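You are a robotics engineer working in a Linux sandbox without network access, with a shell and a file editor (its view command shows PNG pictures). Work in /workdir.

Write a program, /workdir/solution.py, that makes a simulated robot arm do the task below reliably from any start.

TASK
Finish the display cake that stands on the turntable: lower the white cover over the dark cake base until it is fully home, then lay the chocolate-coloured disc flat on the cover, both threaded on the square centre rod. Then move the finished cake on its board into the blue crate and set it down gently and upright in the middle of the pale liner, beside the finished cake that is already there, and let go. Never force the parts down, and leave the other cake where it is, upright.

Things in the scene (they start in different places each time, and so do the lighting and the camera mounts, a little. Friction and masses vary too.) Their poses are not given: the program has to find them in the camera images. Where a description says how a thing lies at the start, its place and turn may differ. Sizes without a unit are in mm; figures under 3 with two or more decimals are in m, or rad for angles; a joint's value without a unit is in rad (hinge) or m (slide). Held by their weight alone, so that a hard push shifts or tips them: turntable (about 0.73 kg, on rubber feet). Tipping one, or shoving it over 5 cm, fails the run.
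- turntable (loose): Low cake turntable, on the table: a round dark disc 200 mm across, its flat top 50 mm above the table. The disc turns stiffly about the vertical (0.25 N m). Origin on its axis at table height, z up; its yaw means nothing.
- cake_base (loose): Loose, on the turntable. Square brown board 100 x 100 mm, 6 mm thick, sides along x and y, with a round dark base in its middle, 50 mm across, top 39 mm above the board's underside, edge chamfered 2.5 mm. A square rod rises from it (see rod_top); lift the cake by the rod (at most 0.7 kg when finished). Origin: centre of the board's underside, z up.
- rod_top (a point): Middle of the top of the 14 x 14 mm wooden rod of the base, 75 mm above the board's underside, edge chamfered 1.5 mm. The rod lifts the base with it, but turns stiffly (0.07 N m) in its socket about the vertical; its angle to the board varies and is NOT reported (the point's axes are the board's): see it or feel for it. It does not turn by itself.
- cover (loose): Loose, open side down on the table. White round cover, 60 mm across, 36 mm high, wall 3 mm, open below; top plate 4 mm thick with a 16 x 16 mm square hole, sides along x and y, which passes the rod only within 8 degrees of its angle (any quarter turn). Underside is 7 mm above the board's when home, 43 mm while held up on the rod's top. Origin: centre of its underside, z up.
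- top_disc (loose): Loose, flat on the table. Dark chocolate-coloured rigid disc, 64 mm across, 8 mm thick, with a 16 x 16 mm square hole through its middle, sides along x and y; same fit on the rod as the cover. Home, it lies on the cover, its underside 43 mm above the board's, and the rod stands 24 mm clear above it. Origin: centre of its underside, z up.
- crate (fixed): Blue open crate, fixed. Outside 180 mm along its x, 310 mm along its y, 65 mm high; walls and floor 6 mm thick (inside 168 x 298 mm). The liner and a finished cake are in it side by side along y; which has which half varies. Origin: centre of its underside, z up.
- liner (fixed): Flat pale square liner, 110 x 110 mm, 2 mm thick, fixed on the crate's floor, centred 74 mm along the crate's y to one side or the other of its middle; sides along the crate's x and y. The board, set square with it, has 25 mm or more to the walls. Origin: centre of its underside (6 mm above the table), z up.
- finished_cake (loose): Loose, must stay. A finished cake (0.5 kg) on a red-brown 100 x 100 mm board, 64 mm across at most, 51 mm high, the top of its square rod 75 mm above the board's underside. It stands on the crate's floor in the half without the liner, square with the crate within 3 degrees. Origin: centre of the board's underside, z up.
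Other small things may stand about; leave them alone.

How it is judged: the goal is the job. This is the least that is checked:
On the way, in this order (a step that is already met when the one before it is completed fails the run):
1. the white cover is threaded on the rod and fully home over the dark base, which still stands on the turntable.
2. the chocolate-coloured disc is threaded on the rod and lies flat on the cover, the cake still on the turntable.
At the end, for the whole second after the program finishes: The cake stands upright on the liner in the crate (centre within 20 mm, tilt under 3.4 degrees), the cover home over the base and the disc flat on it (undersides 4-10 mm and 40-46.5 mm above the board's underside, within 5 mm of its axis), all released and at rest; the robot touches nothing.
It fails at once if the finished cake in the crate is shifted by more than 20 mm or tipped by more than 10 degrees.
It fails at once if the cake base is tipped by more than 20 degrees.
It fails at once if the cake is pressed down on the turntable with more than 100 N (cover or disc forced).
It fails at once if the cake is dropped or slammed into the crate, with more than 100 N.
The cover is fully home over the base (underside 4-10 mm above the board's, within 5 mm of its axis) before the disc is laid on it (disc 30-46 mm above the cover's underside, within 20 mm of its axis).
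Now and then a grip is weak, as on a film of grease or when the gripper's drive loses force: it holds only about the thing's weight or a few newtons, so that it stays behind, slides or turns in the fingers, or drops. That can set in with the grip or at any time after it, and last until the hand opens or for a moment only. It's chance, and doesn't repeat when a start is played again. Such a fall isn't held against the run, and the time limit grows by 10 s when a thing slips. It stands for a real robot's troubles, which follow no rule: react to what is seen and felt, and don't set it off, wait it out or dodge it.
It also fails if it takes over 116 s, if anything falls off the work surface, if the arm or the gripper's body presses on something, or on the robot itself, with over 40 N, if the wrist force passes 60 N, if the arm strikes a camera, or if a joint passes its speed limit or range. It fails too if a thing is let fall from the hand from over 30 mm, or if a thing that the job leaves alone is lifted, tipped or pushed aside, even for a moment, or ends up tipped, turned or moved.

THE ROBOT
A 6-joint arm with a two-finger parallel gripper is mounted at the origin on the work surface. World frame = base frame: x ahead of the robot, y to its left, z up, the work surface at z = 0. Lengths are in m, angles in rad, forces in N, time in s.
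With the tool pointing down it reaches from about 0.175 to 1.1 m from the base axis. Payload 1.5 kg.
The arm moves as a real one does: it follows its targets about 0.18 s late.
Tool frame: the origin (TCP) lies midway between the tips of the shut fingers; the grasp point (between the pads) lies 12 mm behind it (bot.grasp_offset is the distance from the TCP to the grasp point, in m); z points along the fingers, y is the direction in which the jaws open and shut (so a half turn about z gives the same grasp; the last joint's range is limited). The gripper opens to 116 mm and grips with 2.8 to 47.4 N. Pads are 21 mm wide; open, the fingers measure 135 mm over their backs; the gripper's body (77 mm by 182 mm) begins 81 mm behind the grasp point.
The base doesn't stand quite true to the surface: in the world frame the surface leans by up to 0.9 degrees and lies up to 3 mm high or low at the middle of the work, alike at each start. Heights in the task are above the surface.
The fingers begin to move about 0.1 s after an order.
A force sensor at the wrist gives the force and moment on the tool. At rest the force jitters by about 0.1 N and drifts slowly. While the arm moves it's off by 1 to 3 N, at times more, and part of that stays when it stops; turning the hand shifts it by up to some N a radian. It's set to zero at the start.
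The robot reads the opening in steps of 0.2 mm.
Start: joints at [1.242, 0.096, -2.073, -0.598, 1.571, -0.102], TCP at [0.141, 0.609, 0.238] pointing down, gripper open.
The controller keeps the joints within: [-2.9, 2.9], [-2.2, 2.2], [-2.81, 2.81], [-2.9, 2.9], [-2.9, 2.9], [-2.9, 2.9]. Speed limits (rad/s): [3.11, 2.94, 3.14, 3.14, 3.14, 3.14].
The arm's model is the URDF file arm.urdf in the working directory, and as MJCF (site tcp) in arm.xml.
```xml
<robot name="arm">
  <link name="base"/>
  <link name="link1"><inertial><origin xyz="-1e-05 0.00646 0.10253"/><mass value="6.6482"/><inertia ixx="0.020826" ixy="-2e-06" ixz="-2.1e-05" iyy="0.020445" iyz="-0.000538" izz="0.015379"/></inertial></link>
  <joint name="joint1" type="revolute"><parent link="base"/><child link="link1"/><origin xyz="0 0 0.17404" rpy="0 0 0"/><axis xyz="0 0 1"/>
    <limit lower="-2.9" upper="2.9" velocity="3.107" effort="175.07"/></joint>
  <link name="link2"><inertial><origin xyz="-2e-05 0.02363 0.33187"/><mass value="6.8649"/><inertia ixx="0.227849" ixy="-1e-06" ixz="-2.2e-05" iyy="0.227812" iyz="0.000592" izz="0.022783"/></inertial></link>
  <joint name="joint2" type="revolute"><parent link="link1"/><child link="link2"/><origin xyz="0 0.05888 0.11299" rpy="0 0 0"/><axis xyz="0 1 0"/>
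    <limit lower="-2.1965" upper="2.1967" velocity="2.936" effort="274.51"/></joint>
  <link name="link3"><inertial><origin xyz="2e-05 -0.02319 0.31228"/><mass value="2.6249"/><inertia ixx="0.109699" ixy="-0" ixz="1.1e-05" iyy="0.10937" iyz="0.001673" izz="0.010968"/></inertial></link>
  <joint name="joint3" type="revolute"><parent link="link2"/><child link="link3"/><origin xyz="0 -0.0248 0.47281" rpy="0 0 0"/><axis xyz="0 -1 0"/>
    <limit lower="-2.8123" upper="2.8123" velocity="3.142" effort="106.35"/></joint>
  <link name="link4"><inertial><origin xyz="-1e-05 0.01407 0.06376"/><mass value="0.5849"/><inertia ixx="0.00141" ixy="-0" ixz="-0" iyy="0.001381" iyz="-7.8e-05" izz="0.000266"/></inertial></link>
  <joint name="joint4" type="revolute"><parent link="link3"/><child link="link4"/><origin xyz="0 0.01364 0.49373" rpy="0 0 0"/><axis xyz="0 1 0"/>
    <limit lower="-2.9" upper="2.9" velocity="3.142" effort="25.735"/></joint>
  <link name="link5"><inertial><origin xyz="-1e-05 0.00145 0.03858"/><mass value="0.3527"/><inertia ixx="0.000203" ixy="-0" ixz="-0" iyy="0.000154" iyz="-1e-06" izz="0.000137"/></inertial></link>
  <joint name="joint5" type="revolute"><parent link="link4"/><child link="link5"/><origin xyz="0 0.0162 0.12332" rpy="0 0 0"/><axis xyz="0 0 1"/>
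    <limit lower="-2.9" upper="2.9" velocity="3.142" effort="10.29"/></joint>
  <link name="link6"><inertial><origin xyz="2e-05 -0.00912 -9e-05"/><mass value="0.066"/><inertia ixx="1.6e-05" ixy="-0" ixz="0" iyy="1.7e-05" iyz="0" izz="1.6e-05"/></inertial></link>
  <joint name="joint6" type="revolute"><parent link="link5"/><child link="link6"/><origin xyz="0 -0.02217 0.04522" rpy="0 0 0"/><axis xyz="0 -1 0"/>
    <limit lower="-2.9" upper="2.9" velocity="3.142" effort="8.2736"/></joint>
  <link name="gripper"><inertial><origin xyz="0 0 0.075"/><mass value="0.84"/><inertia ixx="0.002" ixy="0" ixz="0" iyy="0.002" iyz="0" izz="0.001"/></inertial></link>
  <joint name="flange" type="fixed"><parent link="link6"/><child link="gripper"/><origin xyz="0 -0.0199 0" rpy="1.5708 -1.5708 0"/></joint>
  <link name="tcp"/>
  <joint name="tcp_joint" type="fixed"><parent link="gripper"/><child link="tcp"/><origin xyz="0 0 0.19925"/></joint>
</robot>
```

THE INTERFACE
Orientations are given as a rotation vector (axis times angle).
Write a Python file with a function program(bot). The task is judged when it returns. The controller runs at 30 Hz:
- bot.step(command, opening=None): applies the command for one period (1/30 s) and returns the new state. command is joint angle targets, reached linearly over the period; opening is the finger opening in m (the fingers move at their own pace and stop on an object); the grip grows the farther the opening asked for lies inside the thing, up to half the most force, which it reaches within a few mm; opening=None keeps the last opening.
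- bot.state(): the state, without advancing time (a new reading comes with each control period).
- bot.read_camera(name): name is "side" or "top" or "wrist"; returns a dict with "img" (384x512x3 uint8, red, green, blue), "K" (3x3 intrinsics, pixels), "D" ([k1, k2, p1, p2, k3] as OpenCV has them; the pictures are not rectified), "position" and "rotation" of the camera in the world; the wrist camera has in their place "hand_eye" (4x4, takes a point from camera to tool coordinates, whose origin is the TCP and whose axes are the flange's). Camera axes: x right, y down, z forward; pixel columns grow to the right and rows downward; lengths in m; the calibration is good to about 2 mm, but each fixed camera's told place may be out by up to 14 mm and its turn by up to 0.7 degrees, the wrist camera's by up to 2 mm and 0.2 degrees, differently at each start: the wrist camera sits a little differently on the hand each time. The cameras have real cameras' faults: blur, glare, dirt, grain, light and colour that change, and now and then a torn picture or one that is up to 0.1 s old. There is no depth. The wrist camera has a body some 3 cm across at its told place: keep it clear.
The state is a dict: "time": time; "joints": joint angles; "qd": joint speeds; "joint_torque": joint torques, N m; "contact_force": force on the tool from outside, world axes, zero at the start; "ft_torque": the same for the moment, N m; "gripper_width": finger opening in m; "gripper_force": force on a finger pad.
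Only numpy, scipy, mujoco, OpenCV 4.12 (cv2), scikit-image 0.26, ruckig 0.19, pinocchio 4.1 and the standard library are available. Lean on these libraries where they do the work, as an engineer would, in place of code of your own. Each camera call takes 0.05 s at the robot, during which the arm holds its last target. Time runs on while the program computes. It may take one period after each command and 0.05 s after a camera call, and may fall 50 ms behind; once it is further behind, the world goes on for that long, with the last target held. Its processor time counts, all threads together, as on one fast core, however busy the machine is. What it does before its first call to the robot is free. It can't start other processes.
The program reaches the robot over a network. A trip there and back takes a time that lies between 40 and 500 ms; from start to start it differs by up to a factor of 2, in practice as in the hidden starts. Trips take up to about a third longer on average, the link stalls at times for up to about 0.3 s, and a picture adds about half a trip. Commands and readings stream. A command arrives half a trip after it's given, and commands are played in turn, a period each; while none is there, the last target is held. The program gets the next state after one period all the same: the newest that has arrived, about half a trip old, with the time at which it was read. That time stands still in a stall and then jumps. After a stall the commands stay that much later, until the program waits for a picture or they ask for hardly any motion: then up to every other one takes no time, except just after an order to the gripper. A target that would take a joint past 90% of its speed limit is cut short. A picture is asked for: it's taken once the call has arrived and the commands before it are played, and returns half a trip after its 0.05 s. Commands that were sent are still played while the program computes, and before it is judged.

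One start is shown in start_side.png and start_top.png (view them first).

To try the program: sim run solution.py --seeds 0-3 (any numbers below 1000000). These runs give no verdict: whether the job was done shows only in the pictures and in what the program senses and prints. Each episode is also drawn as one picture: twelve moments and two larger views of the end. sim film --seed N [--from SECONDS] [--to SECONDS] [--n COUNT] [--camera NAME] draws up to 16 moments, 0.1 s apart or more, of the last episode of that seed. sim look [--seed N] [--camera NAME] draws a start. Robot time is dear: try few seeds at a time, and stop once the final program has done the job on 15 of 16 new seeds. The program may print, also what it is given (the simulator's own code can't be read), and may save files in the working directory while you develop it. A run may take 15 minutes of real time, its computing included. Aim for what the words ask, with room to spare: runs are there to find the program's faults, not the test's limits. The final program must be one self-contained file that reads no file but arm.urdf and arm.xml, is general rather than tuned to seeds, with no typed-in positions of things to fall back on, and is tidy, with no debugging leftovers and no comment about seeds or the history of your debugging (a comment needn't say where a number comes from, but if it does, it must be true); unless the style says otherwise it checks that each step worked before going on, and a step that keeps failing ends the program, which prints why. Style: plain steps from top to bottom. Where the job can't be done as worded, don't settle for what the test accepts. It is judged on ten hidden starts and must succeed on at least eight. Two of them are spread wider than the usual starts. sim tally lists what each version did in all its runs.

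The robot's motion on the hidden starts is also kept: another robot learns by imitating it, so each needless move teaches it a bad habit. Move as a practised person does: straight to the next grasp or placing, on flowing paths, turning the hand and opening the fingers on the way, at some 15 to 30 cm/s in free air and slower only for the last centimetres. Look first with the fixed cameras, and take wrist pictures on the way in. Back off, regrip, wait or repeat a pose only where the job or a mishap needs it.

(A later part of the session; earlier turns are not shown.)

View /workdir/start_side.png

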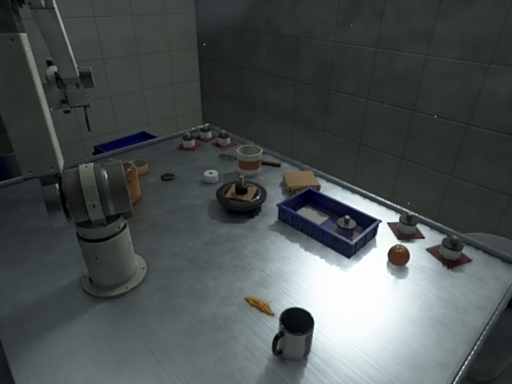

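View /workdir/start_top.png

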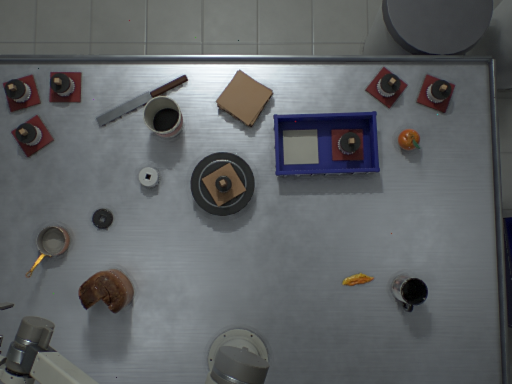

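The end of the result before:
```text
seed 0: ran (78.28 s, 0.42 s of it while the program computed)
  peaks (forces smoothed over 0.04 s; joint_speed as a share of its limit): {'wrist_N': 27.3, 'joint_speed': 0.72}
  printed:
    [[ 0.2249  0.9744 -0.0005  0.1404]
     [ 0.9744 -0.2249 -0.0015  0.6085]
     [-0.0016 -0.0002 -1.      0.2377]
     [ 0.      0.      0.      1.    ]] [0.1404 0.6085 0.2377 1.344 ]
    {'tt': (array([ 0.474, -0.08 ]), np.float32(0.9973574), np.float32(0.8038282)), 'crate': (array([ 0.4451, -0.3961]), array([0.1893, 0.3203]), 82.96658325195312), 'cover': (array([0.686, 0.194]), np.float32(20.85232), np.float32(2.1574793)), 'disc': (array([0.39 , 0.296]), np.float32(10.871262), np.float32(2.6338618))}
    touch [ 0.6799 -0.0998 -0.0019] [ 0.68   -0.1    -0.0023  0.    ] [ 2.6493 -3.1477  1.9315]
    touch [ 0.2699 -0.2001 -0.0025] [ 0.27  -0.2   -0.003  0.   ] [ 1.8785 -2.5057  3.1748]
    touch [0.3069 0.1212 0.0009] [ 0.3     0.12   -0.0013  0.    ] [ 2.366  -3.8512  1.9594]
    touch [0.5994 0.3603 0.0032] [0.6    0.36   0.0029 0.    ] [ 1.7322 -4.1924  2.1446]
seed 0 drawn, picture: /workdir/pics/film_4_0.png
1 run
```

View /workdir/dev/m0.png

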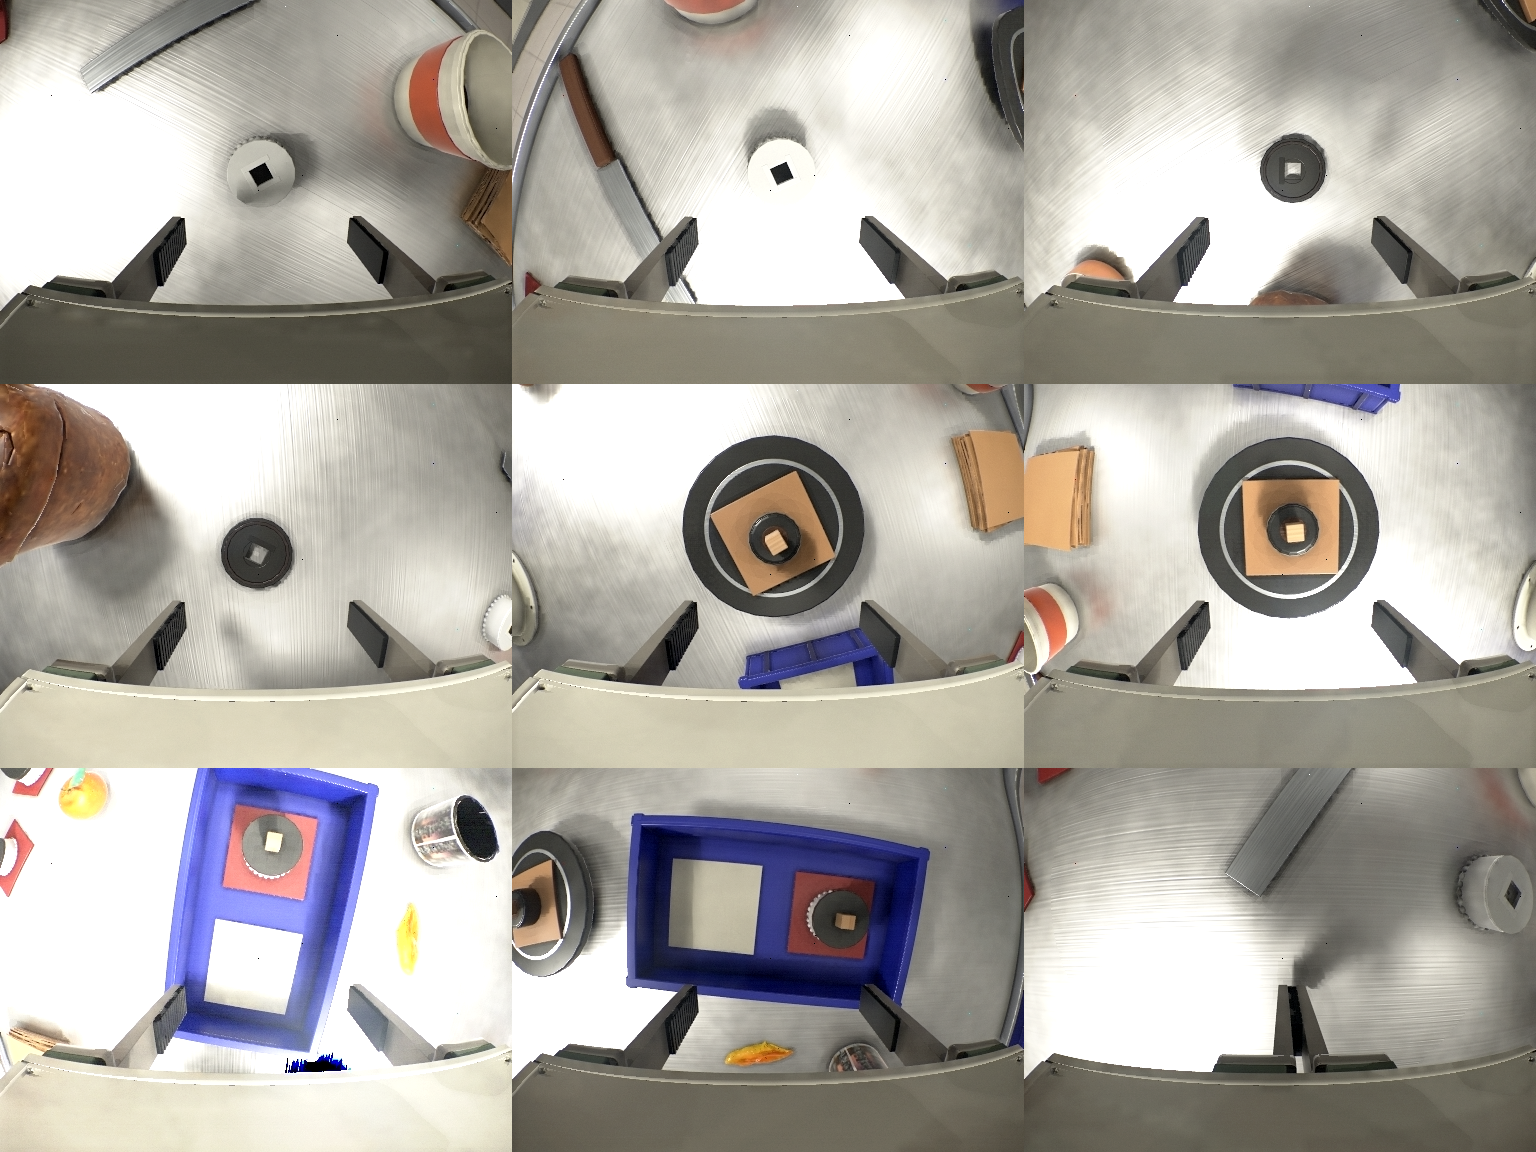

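```bash
cd /workdir; python -c "
import cv2,numpy as np,pickle
np.set_printoptions(precision=4,suppress=True,linewidth=200)
d=pickle.load(open('data/explore.pkl','rb'));L=d['log']
for i in range(1,len(L)):
  if L[i]['tag']=='back' and L[i-1]['tag']=='probe':
    print()
    for l in L[i-40:i-14:8]+L[i-14:i+14:2]: print('%.2f'%l['time'],l['p'][:3],l['T'][:3,3],l['contact_force'],l['joints']-l['q'])
    print(l['q'])
for p in d['pics']: print(p['name'],p['T'][:3,3]-p['p'][:3],p['state']['contact_force'],p['state']['qd'])
for l in L[-45::3]: print(l['time'],l['gripper_width'],l['gripper_force'])
for l in L[40:110:2]: print('%.2f'%l['time'],l['T'][:3,3]-l['p'][:3],l['contact_force'])
print(np.diff([l['time'] for l in L[:200]]))
a=[cv2.resize(p['img'][100:230,195:325,::-1],None,fx=4,fy=4,interpolation=cv2.INTER_CUBIC) for p in d['pics'][:6]]
cv2.imwrite('dev/m0.png',np.vstack([np.hstack(a[3*r:3*r+3]) for r in range(2)]))
"
```

View /workdir/dev/m0.png

```text

40.51 [ 0.68   -0.1    -0.0007] [ 0.6802 -0.0998 -0.0001] [ 2.9267 -3.1411  0.2135] [ 0.0003 -0.0009  0.0001  0.0005  0.      0.0001]
40.79 [ 0.68  -0.1   -0.001] [ 0.68   -0.0998 -0.0006] [ 2.9272 -2.8454  0.2603] [ 0.0003 -0.0009 -0.      0.0011  0.      0.0001]
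41.05 [ 0.68   -0.1    -0.0014] [ 0.6801 -0.0998 -0.0008] [ 2.7826 -3.0077  0.2629] [ 0.0003 -0.0009 -0.0001  0.0004  0.      0.0001]
41.33 [ 0.68   -0.1    -0.0017] [ 0.6799 -0.0998 -0.0013] [ 3.0642 -3.0296  0.1284] [ 0.0003 -0.0009 -0.0002  0.001   0.      0.0001]
41.38 [ 0.68   -0.1    -0.0018] [ 0.6799 -0.0998 -0.0014] [ 3.1302 -3.1379  0.0367] [ 0.0003 -0.0009 -0.0002  0.0012  0.      0.0001]
41.47 [ 0.68   -0.1    -0.0018] [ 0.6798 -0.0998 -0.0015] [ 3.1859 -3.0438  0.0705] [ 0.0003 -0.0009 -0.0002  0.0013  0.      0.0001]
41.52 [ 0.68   -0.1    -0.0019] [ 0.68   -0.0998 -0.0015] [ 2.9411 -3.0827  0.0525] [ 0.0003 -0.0009 -0.0002  0.0006  0.      0.0001]
41.60 [ 0.68  -0.1   -0.002] [ 0.68   -0.0998 -0.0015] [ 3.0045 -2.8716 -0.0561] [ 0.0003 -0.0009 -0.0002  0.0004  0.      0.0001]
41.66 [ 0.68   -0.1    -0.0021] [ 0.68   -0.0998 -0.0016] [ 2.998  -2.7804 -0.107 ] [ 0.0003 -0.0009 -0.0002  0.0005  0.      0.0001]
41.69 [ 0.68   -0.1    -0.0022] [ 0.68   -0.0998 -0.0017] [ 2.8831 -2.9199  0.0111] [ 0.0003 -0.001  -0.0003  0.0006  0.      0.0001]
41.79 [ 0.68   -0.1    -0.0022] [ 0.6799 -0.0998 -0.0019] [ 2.9413 -2.9933  0.2059] [ 0.0003 -0.0009 -0.0003  0.0008  0.      0.0001]
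41.87 [ 0.68   -0.1    -0.0013] [ 0.6799 -0.0998 -0.0019] [ 2.3539 -3.0252  2.2338] [ 0.0003  0.0011 -0.     -0.001   0.      0.0001]
41.93 [ 0.68   -0.1    -0.0009] [ 0.68   -0.0998 -0.0019] [ 0.9734 -2.8534  3.1767] [ 0.0003  0.002   0.     -0.002   0.     -0.0003]
41.98 [ 0.68   -0.1     0.0012] [ 0.68   -0.0998 -0.0019] [ 0.7313 -0.8968  4.3224] [ 0.0001  0.0062  0.0005 -0.0057  0.0003 -0.0003]
42.05 [ 0.68   -0.1     0.0051] [ 0.68   -0.0998 -0.0019] [0.0553 0.2942 5.9949] [ 0.      0.0142  0.0012 -0.0129  0.0005 -0.0004]
42.13 [ 0.68 -0.1   0.01] [ 0.68   -0.0998 -0.0019] [0.0061 0.1496 6.2443] [ 0.      0.0241  0.0021 -0.022   0.0005 -0.0004]
42.20 [ 0.68   -0.1     0.0145] [ 0.6799 -0.0998 -0.0019] [-0.1629  0.2875  6.1852] [ 0.      0.0333  0.0029 -0.0304  0.0005 -0.0004]
42.25 [ 0.68   -0.1     0.0176] [ 0.68   -0.0998 -0.0019] [-0.0404  0.1712  6.2007] [ 0.      0.0394  0.0033 -0.0361  0.0005 -0.0004]
[-0.2391  0.5838 -2.0146 -1.0276  1.5708 -0.2392]

53.57 [ 0.27   -0.2    -0.0015] [ 0.2699 -0.2001 -0.0009] [ 3.0556 -3.4348 -0.0328] [-0.0002 -0.0035 -0.0003  0.0031 -0.0003  0.0002]
53.83 [ 0.27   -0.2    -0.0018] [ 0.2699 -0.2001 -0.0012] [ 2.8187 -3.6712 -0.1264] [-0.0002 -0.0035 -0.0003  0.0032 -0.0003  0.0002]
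54.09 [ 0.27   -0.2    -0.0021] [ 0.2699 -0.2001 -0.0016] [ 3.0616 -3.5671  0.0844] [-0.0002 -0.0035 -0.0003  0.0032 -0.0003  0.0002]
54.37 [ 0.27   -0.2    -0.0024] [ 0.2699 -0.2001 -0.0019] [ 2.8911 -3.3715  0.2574] [-0.0002 -0.0035 -0.0003  0.0031 -0.0003  0.0002]
54.43 [ 0.27   -0.2    -0.0025] [ 0.2699 -0.2001 -0.002 ] [ 3.0039 -3.1912  0.4099] [-0.0002 -0.0035 -0.0003  0.0031 -0.0003  0.0002]
54.48 [ 0.27   -0.2    -0.0026] [ 0.2699 -0.2001 -0.002 ] [ 2.9683 -3.3891  0.2701] [-0.0002 -0.0036 -0.0003  0.0032 -0.0003  0.0002]
54.57 [ 0.27   -0.2    -0.0027] [ 0.2699 -0.2001 -0.0021] [ 2.9287 -3.3241  0.2145] [-0.0002 -0.0035 -0.0003  0.0031 -0.0003  0.0002]
54.61 [ 0.27   -0.2    -0.0028] [ 0.2699 -0.2001 -0.0022] [ 2.935  -3.2742  0.2797] [-0.0002 -0.0036 -0.0004  0.0033 -0.0003  0.0002]
54.68 [ 0.27   -0.2    -0.0028] [ 0.2699 -0.2001 -0.0023] [ 3.0084 -3.3116  0.2518] [-0.0002 -0.0036 -0.0003  0.0032 -0.0003  0.0002]
54.73 [ 0.27   -0.2    -0.0029] [ 0.2699 -0.2001 -0.0023] [ 2.7954 -3.1555  0.24  ] [-0.0002 -0.0037 -0.0004  0.0033 -0.0003  0.0002]
54.80 [ 0.27  -0.2   -0.003] [ 0.2699 -0.2001 -0.0024] [ 2.8707 -3.3196  0.294 ] [-0.0002 -0.0037 -0.0004  0.0033 -0.0003  0.0002]
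54.90 [ 0.27  -0.2   -0.002] [ 0.2699 -0.2001 -0.0025] [ 0.8736 -1.7138  5.5657] [-0.0002  0.0029  0.0002 -0.003  -0.0003  0.0002]
54.95 [ 0.27   -0.2    -0.0017] [ 0.2699 -0.2001 -0.0025] [-0.8605 -0.7784  9.3133] [-0.0002  0.0056  0.0004 -0.0057 -0.0003  0.0001]
55.03 [ 0.27   -0.2     0.0004] [ 0.2699 -0.2002 -0.0025] [-2.7254  0.9733 14.1156] [-0.0002  0.0188  0.0015 -0.018  -0.0003 -0.0003]
55.09 [ 0.27   -0.2     0.0043] [ 0.27   -0.2002 -0.0025] [-4.3424  1.9191 17.7848] [-0.0002  0.0435  0.0036 -0.0409 -0.0003 -0.0006]
55.13 [ 0.27   -0.2     0.0092] [ 0.27   -0.2002 -0.0025] [-5.6578  2.2827 20.3391] [-0.0002  0.0745  0.0061 -0.0696 -0.0003 -0.0008]
55.21 [ 0.27   -0.2     0.0138] [ 0.27   -0.2002 -0.0025] [-7.3979  3.8488 24.8294] [-0.0002  0.1036  0.008  -0.0971 -0.0002 -0.001 ]
55.29 [ 0.27   -0.2     0.0168] [ 0.27   -0.2002 -0.0025] [-7.5658  3.7916 24.438 ] [-0.0002  0.1229  0.0092 -0.1151 -0.0003 -0.001 ]
[-0.8289  0.2202 -2.8035 -1.4529  1.5708 -0.829 ]

64.66 [0.3    0.12   0.0002] [0.3075 0.1214 0.0026] [ 2.8936 -3.4518  0.5846] [ 0.0001 -0.0038  0.0101  0.0035  0.0001  0.0001]
64.93 [ 0.3     0.12   -0.0001] [0.3074 0.1214 0.0022] [ 2.9813 -3.3519  0.3838] [ 0.0001 -0.0038  0.0099  0.0034  0.0001  0.0001]
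65.20 [ 0.3     0.12   -0.0004] [0.3072 0.1214 0.0019] [ 3.0431 -3.5374  0.2009] [ 0.0001 -0.0038  0.0097  0.0034  0.0001  0.0001]
65.47 [ 0.3     0.12   -0.0007] [0.3071 0.1214 0.0015] [ 3.0427 -3.2478  0.2072] [ 0.0001 -0.0037  0.0095  0.0034  0.0001  0.0001]
65.51 [ 0.3     0.12   -0.0008] [0.3071 0.1214 0.0014] [ 3.1446 -3.3402  0.2115] [ 0.0001 -0.004   0.0094  0.0036  0.0001  0.0001]
65.57 [ 0.3     0.12   -0.0009] [0.307  0.1213 0.0014] [ 2.9542 -3.2996  0.3629] [ 0.0001 -0.004   0.0094  0.0036  0.0001  0.0001]
65.57 [ 0.3    0.12  -0.001] [0.307  0.1213 0.0014] [ 2.9542 -3.2996  0.3629] [ 0.0001 -0.0046  0.0093  0.0041  0.0001  0.0001]
65.57 [ 0.3    0.12  -0.001] [0.307  0.1213 0.0014] [ 2.9542 -3.2996  0.3629] [ 0.0001 -0.0051  0.0093  0.0046  0.0001  0.0001]
65.79 [ 0.3     0.12   -0.0011] [0.3069 0.1212 0.0011] [ 2.9149 -3.6041  0.4387] [ 0.0001 -0.0038  0.0092  0.0035 -0.0002  0.0001]
65.86 [ 0.3     0.12   -0.0012] [0.3069 0.1212 0.001 ] [ 2.9534 -3.5554  0.364 ] [ 0.0001 -0.0038  0.0092  0.0035 -0.0002  0.0001]
65.93 [ 0.3     0.12   -0.0013] [0.3069 0.1212 0.0009] [ 2.7621 -3.6474  1.1618] [ 0.0001 -0.0039  0.0091  0.0033 -0.0002  0.0001]
66.00 [ 0.3     0.12   -0.0003] [0.3069 0.1212 0.0009] [ 2.0064 -4.2432  2.8152] [ 0.0001  0.003   0.0097 -0.0031 -0.0002  0.    ]
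66.06 [0.3    0.12   0.0001] [0.3069 0.1212 0.0009] [ 0.8231 -4.7007  5.2245] [ 0.0001  0.0059  0.0099 -0.006  -0.0002 -0.    ]
66.13 [0.3    0.12   0.0021] [0.3069 0.1213 0.0008] [ 0.336  -4.8702  7.5203] [ 0.0001  0.0202  0.0111 -0.0194 -0.0002 -0.    ]
66.17 [0.3   0.12  0.006] [0.3069 0.1212 0.0009] [ 1.8388 -4.462   5.3924] [ 0.0001  0.047   0.0131 -0.0445 -0.0002  0.    ]
66.23 [0.3    0.12   0.0109] [0.3069 0.1213 0.0008] [ 0.9021 -5.0099  7.8268] [ 0.0001  0.0809  0.0156 -0.0761 -0.0002 -0.    ]
66.33 [0.3    0.12   0.0155] [0.3069 0.1213 0.0008] [-1.9703 -6.0309 12.8419] [ 0.0001  0.1128  0.0176 -0.1064 -0.0002 -0.0001]
66.40 [0.3    0.12   0.0185] [0.3069 0.1213 0.0008] [ 0.85   -5.3341 11.7979] [ 0.0001  0.1338  0.0187 -0.1264 -0.0002  0.    ]
[ 0.1814  0.1989 -2.8316 -1.4596  1.5708  0.1814]

72.53 [0.6    0.36   0.0045] [0.5996 0.3604 0.0048] [ 3.2491 -3.4848  0.076 ] [ 0.0007 -0.0009 -0.0003  0.0008  0.0001 -0.    ]
72.77 [0.6    0.36   0.0042] [0.5995 0.3604 0.0045] [ 3.1718 -3.4489  0.2126] [ 0.0007 -0.0009 -0.0004  0.0009  0.0001 -0.    ]
73.07 [0.6    0.36   0.0038] [0.5995 0.3603 0.0041] [ 3.2784 -3.2711  0.1598] [ 0.0007 -0.0009 -0.0005  0.0008  0.0001 -0.    ]
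73.33 [0.6    0.36   0.0035] [0.5995 0.3603 0.0038] [ 2.9234 -3.4707  0.1664] [ 0.0007 -0.0009 -0.0005  0.0008  0.0001 -0.    ]
73.40 [0.6    0.36   0.0034] [0.5995 0.3603 0.0037] [ 2.8664 -3.6523  0.156 ] [ 0.0007 -0.0009 -0.0005  0.0008  0.0001 -0.    ]
73.47 [0.6    0.36   0.0034] [0.5995 0.3603 0.0036] [ 2.9174 -3.5533  0.0627] [ 0.0007 -0.0009 -0.0006  0.0008  0.0001 -0.    ]
73.52 [0.6    0.36   0.0033] [0.5994 0.3603 0.0035] [ 3.0449 -3.4633  0.1287] [ 0.0007 -0.0009 -0.0006  0.0008  0.0001 -0.    ]
73.60 [0.6    0.36   0.0032] [0.5994 0.3603 0.0034] [ 2.9725 -3.5421  0.0547] [ 0.0007 -0.0009 -0.0006  0.0008  0.0001 -0.    ]
73.67 [0.6    0.36   0.0031] [0.5994 0.3603 0.0033] [ 2.9202 -3.4374  0.1516] [ 0.0007 -0.0009 -0.0006  0.0008  0.0001 -0.    ]
73.68 [0.6   0.36  0.003] [0.5994 0.3603 0.0033] [ 3.1015 -3.4908  0.1777] [ 0.0007 -0.001  -0.0006  0.0009  0.0001 -0.    ]
73.80 [0.6   0.36  0.003] [0.5994 0.3603 0.0032] [ 2.1241 -3.7732  1.4172] [ 0.0007 -0.0009 -0.0006  0.0007  0.0001 -0.    ]
73.86 [0.6    0.36   0.0039] [0.5994 0.3603 0.0032] [ 1.3545 -4.3754  2.515 ] [ 0.0007  0.0011 -0.0005 -0.0011  0.0001 -0.0001]
73.88 [0.6    0.36   0.0043] [0.5994 0.3603 0.0032] [ 1.1179 -4.5118  2.821 ] [ 0.0007  0.0018 -0.0004 -0.0018  0.0001 -0.0001]
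73.99 [0.6    0.36   0.0064] [0.5994 0.3603 0.0032] [-0.6129 -5.5692  5.3315] [ 0.0007  0.0059 -0.     -0.0056  0.0002 -0.0001]
74.07 [0.6    0.36   0.0103] [0.5994 0.3603 0.0031] [-1.8549 -6.389   7.1076] [ 0.0007  0.0137  0.0007 -0.0128  0.0002 -0.0001]
74.12 [0.6    0.36   0.0152] [0.5994 0.3603 0.0031] [-1.791  -6.351   6.9793] [ 0.0007  0.0234  0.0014 -0.0217  0.0002 -0.0001]
74.19 [0.6    0.36   0.0197] [0.5994 0.3603 0.0031] [-1.7827 -6.3332  6.994 ] [ 0.0007  0.0323  0.002  -0.03    0.0002 -0.0001]
74.26 [0.6    0.36   0.0228] [0.5994 0.3603 0.0031] [-1.7366 -6.4886  6.9139] [ 0.0007  0.0382  0.0024 -0.0356  0.0002 -0.0001]
[ 0.4489  0.5888 -1.9846 -1.0026  1.5708  0.4489]
cover [0.0003 0.0001 0.0003] [ 2.337  -1.5915 -0.1051] [-0.0004  0.      0.0007 -0.0001  0.0007 -0.0008]
cover [0. 0. 0.] [ 1.5525 -6.8129 -0.1321] [ 0.0005 -0.0002 -0.0005  0.0012  0.0011 -0.0006]
disc [ 0.0001 -0.      0.    ] [ 2.7921 -5.1105 -0.3819] [ 0.0026 -0.0006 -0.0001 -0.001  -0.0003 -0.0002]
disc [ 0. -0.  0.] [-0.5833  0.058  -0.2506] [-0.0005 -0.0003 -0.0008 -0.0038  0.0001  0.0006]
rod [-0.      0.0001 -0.    ] [0.4526 0.2425 0.0405] [-0.0005 -0.0004  0.0009 -0.0008 -0.0002 -0.0018]
rod [ 0.0003 -0.      0.0002] [-0.053  -7.4778 -0.1976] [-0.0012  0.0004 -0.0007 -0.0021  0.0011  0.0008]
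crate [0.0001 0.0001 0.0001] [-0.1845 -7.0014 -0.2253] [-0.0013  0.0008  0.0014  0.0014  0.0001 -0.001 ]
crate [ 0.0011 -0.0012  0.    ] [ 3.011  -3.3431  0.1691] [-0.0005  0.0009  0.0013  0.0004  0.0006 -0.012 ]
shut [ 0.0002 -0.0002  0.0002] [ 2.9531 -3.2371  0.1909] [-0.0007 -0.0006  0.0014  0.0006 -0.0001  0.0006]
74.95 0.048267000000000004 0.0
75.025 0.038579 0.0
75.1417 0.023355 0.0
75.25 0.009169 0.0
75.3583 0.001038 0.0
75.4333 0.000519 0.0
75.55 0.000519 0.0
75.6583 0.000519 0.0
75.75 0.000519 0.0
75.85 0.000519 0.0
75.9583 0.000519 0.0
76.0583 0.000519 0.0
76.15 0.000519 0.0
76.2583 0.000519 0.0
76.3583 0.000519 0.0
1.85 [-0.0446  0.0376  0.0129] [ 0.2878  0.0987 -0.3499]
1.90 [-0.0496  0.0418  0.0144] [ 0.2526 -0.0196 -0.0749]
1.98 [-0.0513  0.0432  0.0148] [ 0.0646  0.0504 -0.1529]
2.02 [-0.0583  0.0491  0.0168] [-0.2081  0.249   0.0131]
2.12 [-0.0575  0.0484  0.0166] [-0.5455  0.0288  0.4279]
2.16 [-0.0637  0.0537  0.0184] [-0.2782  0.3928 -0.4901]
2.23 [-0.0655  0.0552  0.0189] [-0.1018  0.65    0.1197]
2.31 [-0.0669  0.0565  0.0193] [0.3481 0.7736 0.7695]
2.38 [-0.0694  0.0586  0.0201] [-0.6245 -0.0586 -0.0584]
2.41 [-0.0771  0.065   0.0223] [ 0.7267  0.0876 -0.3408]
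2.51 [-0.0738  0.0622  0.0213] [-0.2933 -0.6457 -0.6533]
2.55 [-0.0801  0.0675  0.0231] [ 0.4578 -0.0045 -0.1125]
2.64 [-0.0773  0.0651  0.0225] [ 0.7356 -0.0218 -0.2275]
2.67 [-0.0864  0.0728  0.0252] [ 0.5442  0.2262 -0.524 ]
2.77 [-0.0796  0.0674  0.0251] [ 1.2477  0.5628 -1.3709]
2.84 [-0.0803  0.0684  0.0268] [ 0.5771 -0.3976  0.1538]
2.88 [-0.0857  0.0732  0.0289] [ 1.0824 -0.9333  0.2749]
2.98 [-0.0794  0.0679  0.0273] [ 0.826  -1.0341  0.2494]
3.03 [-0.0828  0.0707  0.0282] [ 1.6384 -0.7093  1.2081]
3.10 [-0.0827  0.0705  0.0281] [1.8209 0.5781 0.3511]
3.17 [-0.0805  0.0686  0.0274] [ 0.8865 -0.4201 -0.425 ]
3.25 [-0.0786  0.0661  0.0261] [ 1.5001 -0.6611  0.4857]
3.30 [-0.0819  0.0675  0.0259] [ 1.4762 -0.8429 -0.4675]
3.38 [-0.081   0.0637  0.0231] [ 0.8874 -1.098  -0.6357]
3.43 [-0.0826  0.063   0.0219] [ 1.0041 -0.5481  0.3333]
3.51 [-0.0797  0.06    0.0205] [ 2.1436 -0.3058 -1.0355]
3.55 [-0.0826  0.0626  0.0215] [ 1.7886 -1.393  -1.0316]
3.65 [-0.0738  0.0555  0.0193] [ 1.0455 -0.6633 -0.6301]
3.72 [-0.0714  0.0536  0.0188] [ 1.3958 -1.2509 -0.4052]
3.77 [-0.0705  0.0528  0.0185] [ 2.0168 -1.5471  0.3341]
3.85 [-0.0663  0.0493  0.0173] [ 2.4572 -1.2753  0.2193]
3.92 [-0.0635  0.0468  0.0165] [ 2.1534 -0.7266 -0.9375]
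3.98 [-0.0618  0.0455  0.016 ] [ 1.8171 -1.216  -0.3079]
4.04 [-0.0585  0.0428  0.0151] [ 1.7455 -1.2917  0.3672]
4.12 [-0.0531  0.0394  0.014 ] [ 2.535  -2.0636 -0.0561]
[0.025  0.0334 0.05   0.0333 0.0333 0.025  0.0084 0.0416 0.025  0.0334 0.0666 0.025  0.0334 0.0416 0.0334 0.0166 0.0334 0.025  0.0333 0.0333 0.05   0.0167 0.0333 0.0334 0.0583 0.0083 0.0334 0.025
 0.0333 0.0583 0.0334 0.0416 0.0334 0.0333 0.025  0.0083 0.0334 0.0583 0.0333 0.0417 0.0167 0.0333 0.05   0.0333 0.0167 0.0167 0.0333 0.0667 0.0083 0.0333 0.0334 0.0416 0.0417 0.0333 0.0334 0.0333
 0.0083 0.025  0.0334 0.0666 0.0084 0.0333 0.0583 0.0334 0.     0.025  0.0333 0.075  0.0417 0.025  0.0083 0.0333 0.0667 0.0333 0.0334 0.0166 0.0334 0.0333 0.0417 0.0333 0.0333 0.0417 0.0333 0.0167
 0.0333 0.0417 0.0333 0.025  0.0334 0.0416 0.0334 0.0083 0.0333 0.0667 0.0333 0.0334 0.025  0.0333 0.0333 0.0417 0.0333 0.0334 0.025  0.0333 0.0333 0.0334 0.0416 0.0334 0.0166 0.025  0.0334 0.0583
 0.0333 0.0334 0.025  0.0333 0.0417 0.0333 0.0333 0.0334 0.0333 0.0333 0.     0.0334 0.0333 0.0583 0.0417 0.0333 0.0334 0.025  0.0333 0.0333 0.025  0.0334 0.0333 0.0333 0.0167 0.0333 0.0584 0.0416
 0.0334 0.025  0.0333 0.0417 0.0333 0.0333 0.0334 0.025  0.0333 0.0417 0.0333 0.0333 0.0334 0.0333 0.3583 0.0167 0.0333 0.0584 0.0166 0.0334 0.0416 0.0334 0.0416 0.0334 0.025  0.0333 0.0417 0.0333
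 0.0333 0.0334 0.0166 0.0334 0.0416 0.0334 0.0333 0.0333 0.0417 0.0333 0.0334 0.0333 0.0333 0.025  0.0334 0.0333 0.0333 0.0334 0.0416 0.0334 0.0333 0.025  0.0333 0.025  0.     0.0334 0.0416 0.0334
 0.075  0.0166 0.0334]
```

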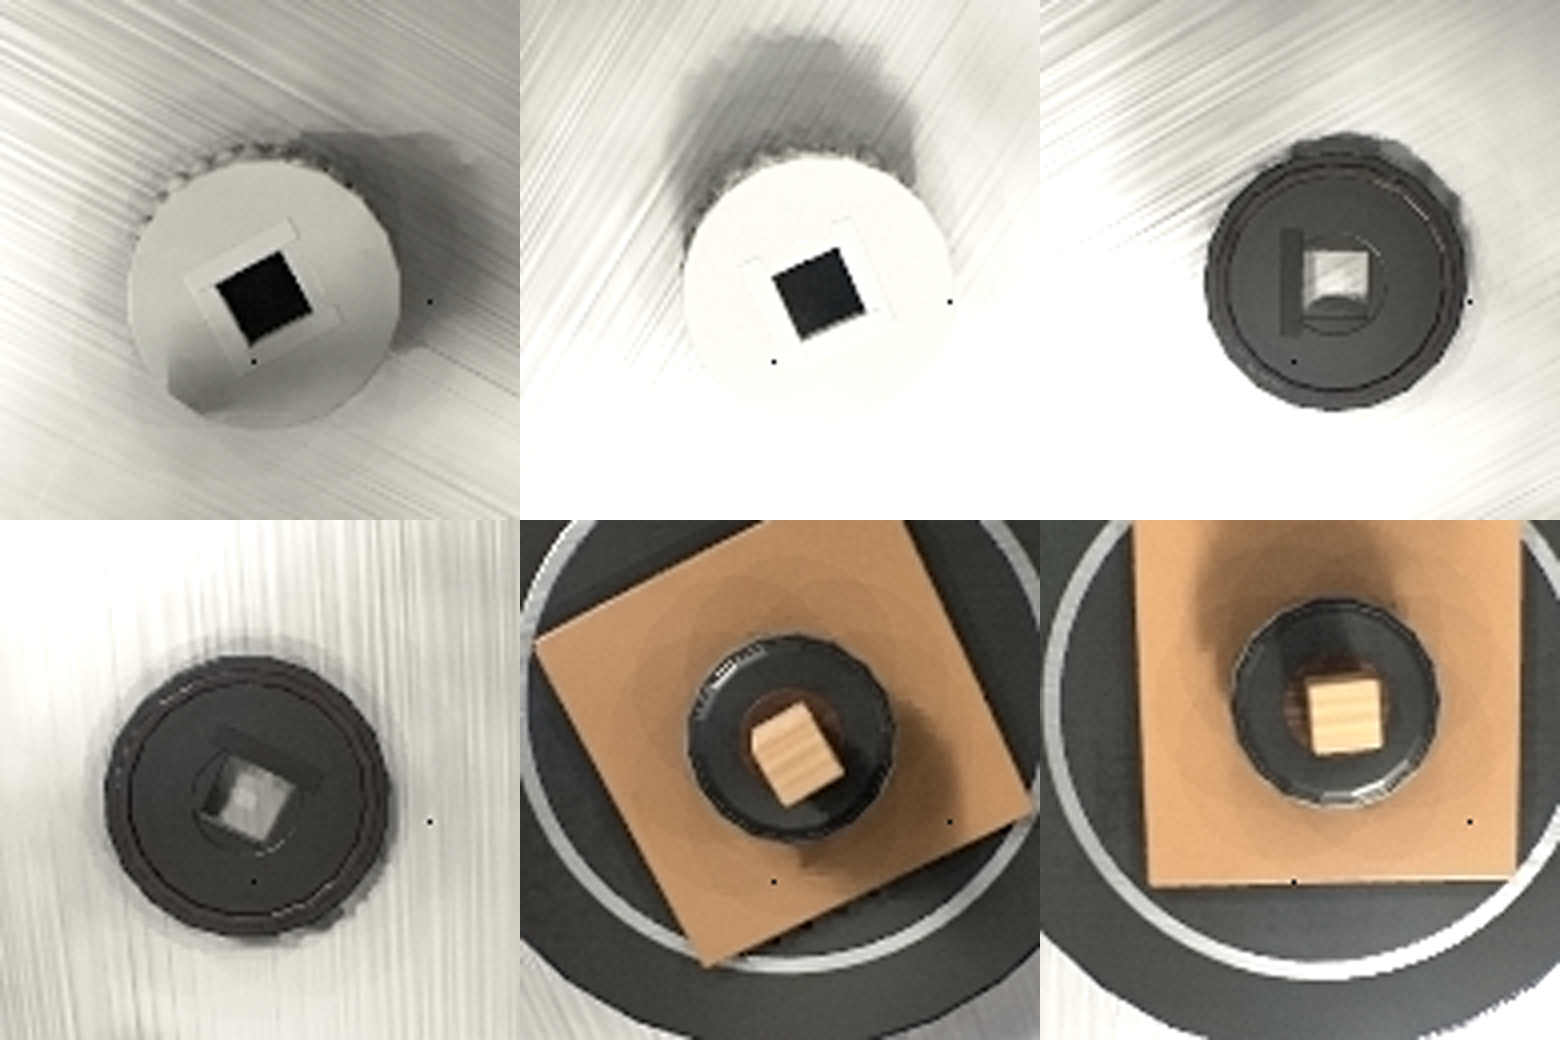

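```bash
cd /workdir; mkdir -p data/wr; for s in $(seq 0 19); do p=$(sim look --seed $s --camera wrist | awk '{print $2}'); mv $p data/wr/$s.png; done
python -c "
import cv2,numpy as np,pickle
d=pickle.load(open('data/explore.pkl','rb'));c=d['pics'][0]
Hi=np.linalg.inv(c['hand_eye'])
rows=[]
for i in [0,1,2,3]:
  im=cv2.resize(cv2.imread(f'data/wr/{i}.png'),None,fx=5,fy=5,interpolation=cv2.INTER_CUBIC)
  for sg in (-1,1):
   for P in [[.0105,sg*.058,0],[-.0105,sg*.058,0],[.0105,sg*.058,-.024],[-.0105,sg*.058,-.024],[.0105,sg*.0675,0]]:
    u=cv2.projectPoints((Hi@np.r_[P,1])[None,:3],np.zeros(3),np.zeros(3),c['K'],c['D'])[0].ravel()
    cv2.circle(im,tuple(int(x) for x in (u+.5)*5),2,(0,0,255),-1)
  rows.append(np.hstack([im[1030:1500,600:1000],im[1030:1500,1680:2080]]))
cv2.imwrite('dev/m0.png',np.vstack([np.hstack(rows[:2]),np.hstack(rows[2:])]))
"
```

View /workdir/dev/m0.png

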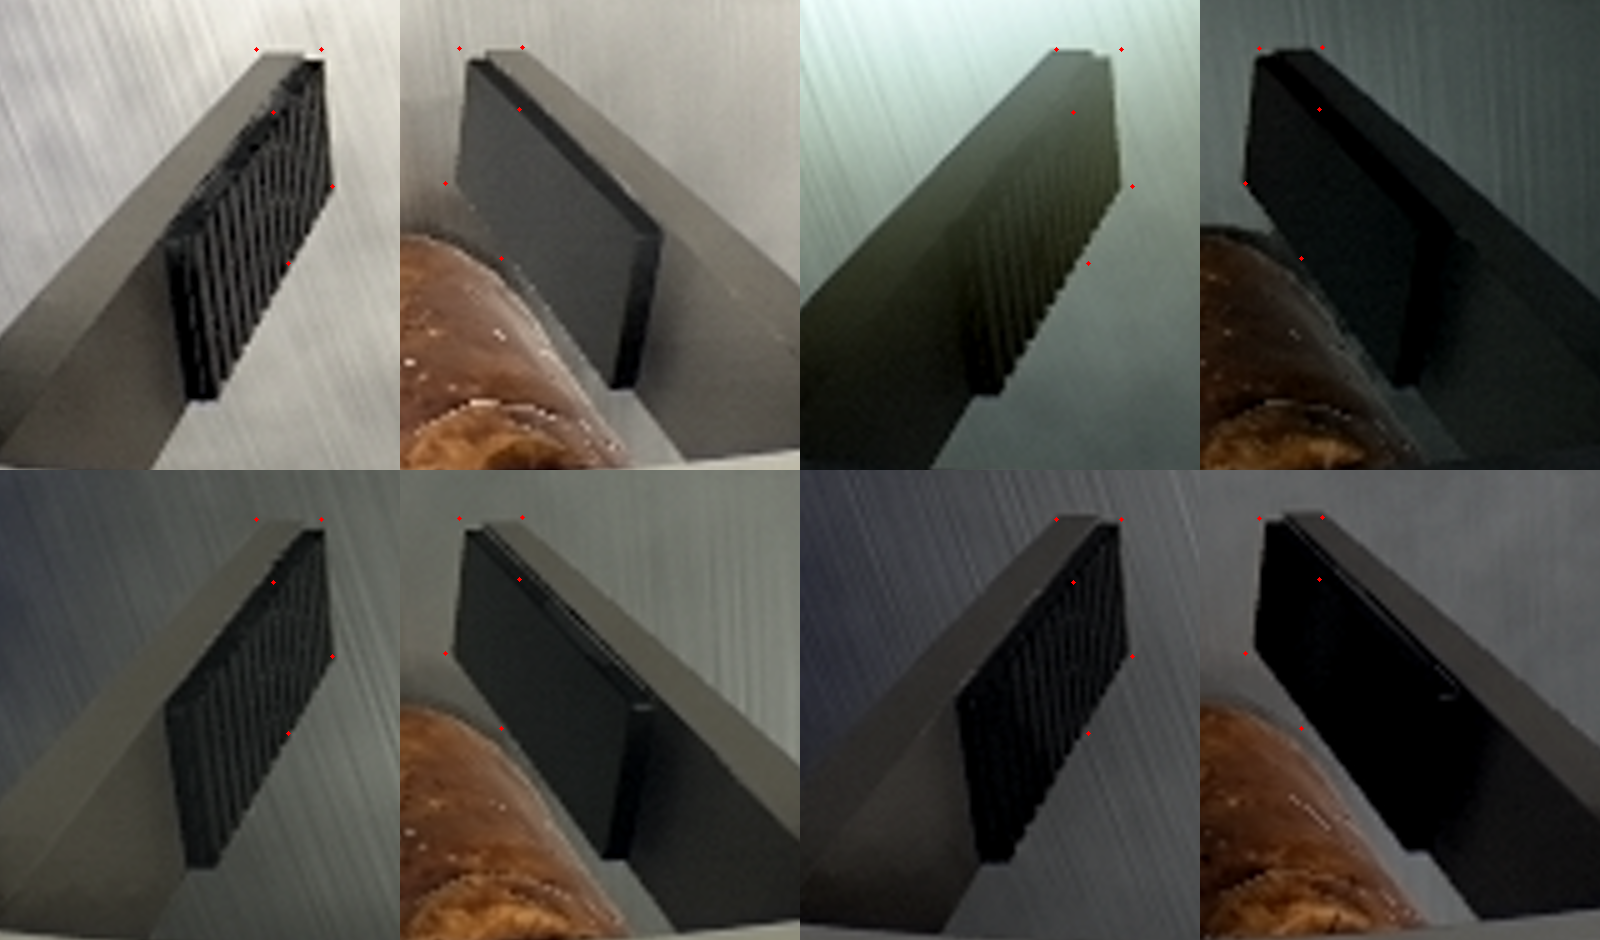

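```bash
cd /workdir; cat > dev/fit.py <<'E'
import numpy as np, cv2, pickle
from scipy.spatial.transform import Rotation
from scipy.optimize import minimize
np.set_printoptions(precision=2,suppress=True,linewidth=200)
d=pickle.load(open('data/explore.pkl','rb'));c=d['pics'][0];K,D,H=c['K'],c['D'],c['hand_eye']
def proj(P,Ti):
    q=P@Ti[:3,:3].T+Ti[:3,3];u=q[...,:2]/q[...,2:];r=(u*u).sum(-1,keepdims=True)
    return u*(1+D[0]*r+D[1]*r*r)*K[[0,1],[0,1]]+K[:2,2]
from scipy.ndimage import map_coordinates
def edges(w=.058):
    E=[]
    for s in(-1,1):
        t=np.linspace(0,1,8)[:,None]
        for a,b,n in [((-8,0,0),(7,0,0),(0,-1,0)),((-10.5,0,-3),(-10.5,0,-20),(-1,0,0)),((10.5,4.5,0),(10.5,8,0),(1,0,0)),((10.5,9.5,-3),(10.5,9.5,-12),(0,1,0)),((10.5,9.5,-15),(10.5,9.5,-30),(0,1,0))]:
            P=(np.array(a)+t*(np.array(b)-a))/1000+[0,w,0]
            E.append((P*[1,s,1],np.array(n)*[1,s,1]))
    return E
Hi=np.linalg.inv(H);A=[]
for i in range(20):
    g=cv2.GaussianBlur(cv2.imread(f'data/wr/{i}.png').mean(2),(0,0),.7);row=[]
    for P,n in edges():
        o=np.arange(-.0035,.0035,.00005)
        u=proj(P[None]+o[:,None,None]*n,Hi);v=map_coordinates(g,[u[...,1],u[...,0]],order=3).mean(1)
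        k=8;dv=v[2*k:]-v[:-2*k];row.append(o[k+dv.argmax()]*1000)
    A.append(row);print(i,np.array(row))
A=np.array(A);print(np.median(A,0),A.mean(0),A.std(0),sep='\n')
E
python dev/fit.py
```

```text
0 [ 0.15  0.65 -0.5  -1.4  -1.1  -1.35 -2.05 -0.35  0.2   0.5 ]
1 [-1.55 -2.5  -0.1   0.85  1.25  0.6   0.3  -0.25 -1.45 -1.1 ]
2 [ 0.25  0.55 -0.15 -1.6  -1.1  -0.95 -0.9  -0.75 -0.9  -0.6 ]
3 [-0.5  -1.4   0.65  0.45  0.95 -0.95 -2.15  0.75  1.05  1.5 ]
4 [ 0.1  -1.9   1.4   0.65  1.1  -0.1  -2.75  1.9   1.55  2.  ]
5 [ 0.5  -2.15  2.8   1.5   1.85 -0.9  -3.1   2.65  3.05  3.05]
6 [-0.1  -0.4  -0.1  -0.65 -0.15 -1.8  -2.8   0.4   1.5   1.75]
7 [-0.85 -1.7   0.6   0.7   1.   -0.35 -1.45  0.7   0.5   0.9 ]
8 [-0.9  -1.75  0.5   0.45  0.9  -0.25 -0.65 -0.2  -0.6  -0.2 ]
9 [ 0.5  -0.05  0.75 -0.5  -0.15 -1.75  3.05  0.45  1.75  2.15]
10 [-1.25 -2.2  -0.05  0.35  0.8   1.1   0.55  0.3  -1.6  -1.25]
11 [ 0.7   0.95 -0.4  -1.95 -1.5  -1.15 -1.5  -0.6  -0.5  -0.1 ]
12 [-0.75 -2.2   1.15  1.15  1.55 -0.9  -2.35  1.    1.35  1.75]
13 [ 0.65  0.2   0.65 -0.8  -0.35 -2.1  -3.1   0.35  1.9   2.2 ]
14 [ 0.15  0.2  -0.05 -1.   -0.55 -1.15 -1.75 -0.25  0.15  0.45]
15 [-2.45 -3.1   0.6   2.45  2.8   0.65 -0.2   0.4  -1.15 -0.75]
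16 [-0.75 -0.7  -0.55 -0.45 -0.05 -0.75 -0.5  -0.9  -0.85 -0.6 ]
17 [-0.8  -2.95  1.85  1.95  2.4  -0.95 -2.8   1.2   1.85  2.25]
18 [-0.4   0.05 -0.85 -1.4  -0.85 -1.4  -1.   -0.8  -0.2   0.1 ]
19 [-1.2  -2.6   0.65  1.15  1.5   0.35 -0.2   0.45 -0.65 -0.4 ]
[-0.45 -1.55  0.55  0.4   0.85 -0.92 -1.47  0.38  0.18  0.48]
[-0.42 -1.15  0.44  0.1   0.52 -0.7  -1.27  0.32  0.35  0.68]
[0.81 1.29 0.86 1.21 1.19 0.85 1.49 0.88 1.29 1.27]
```

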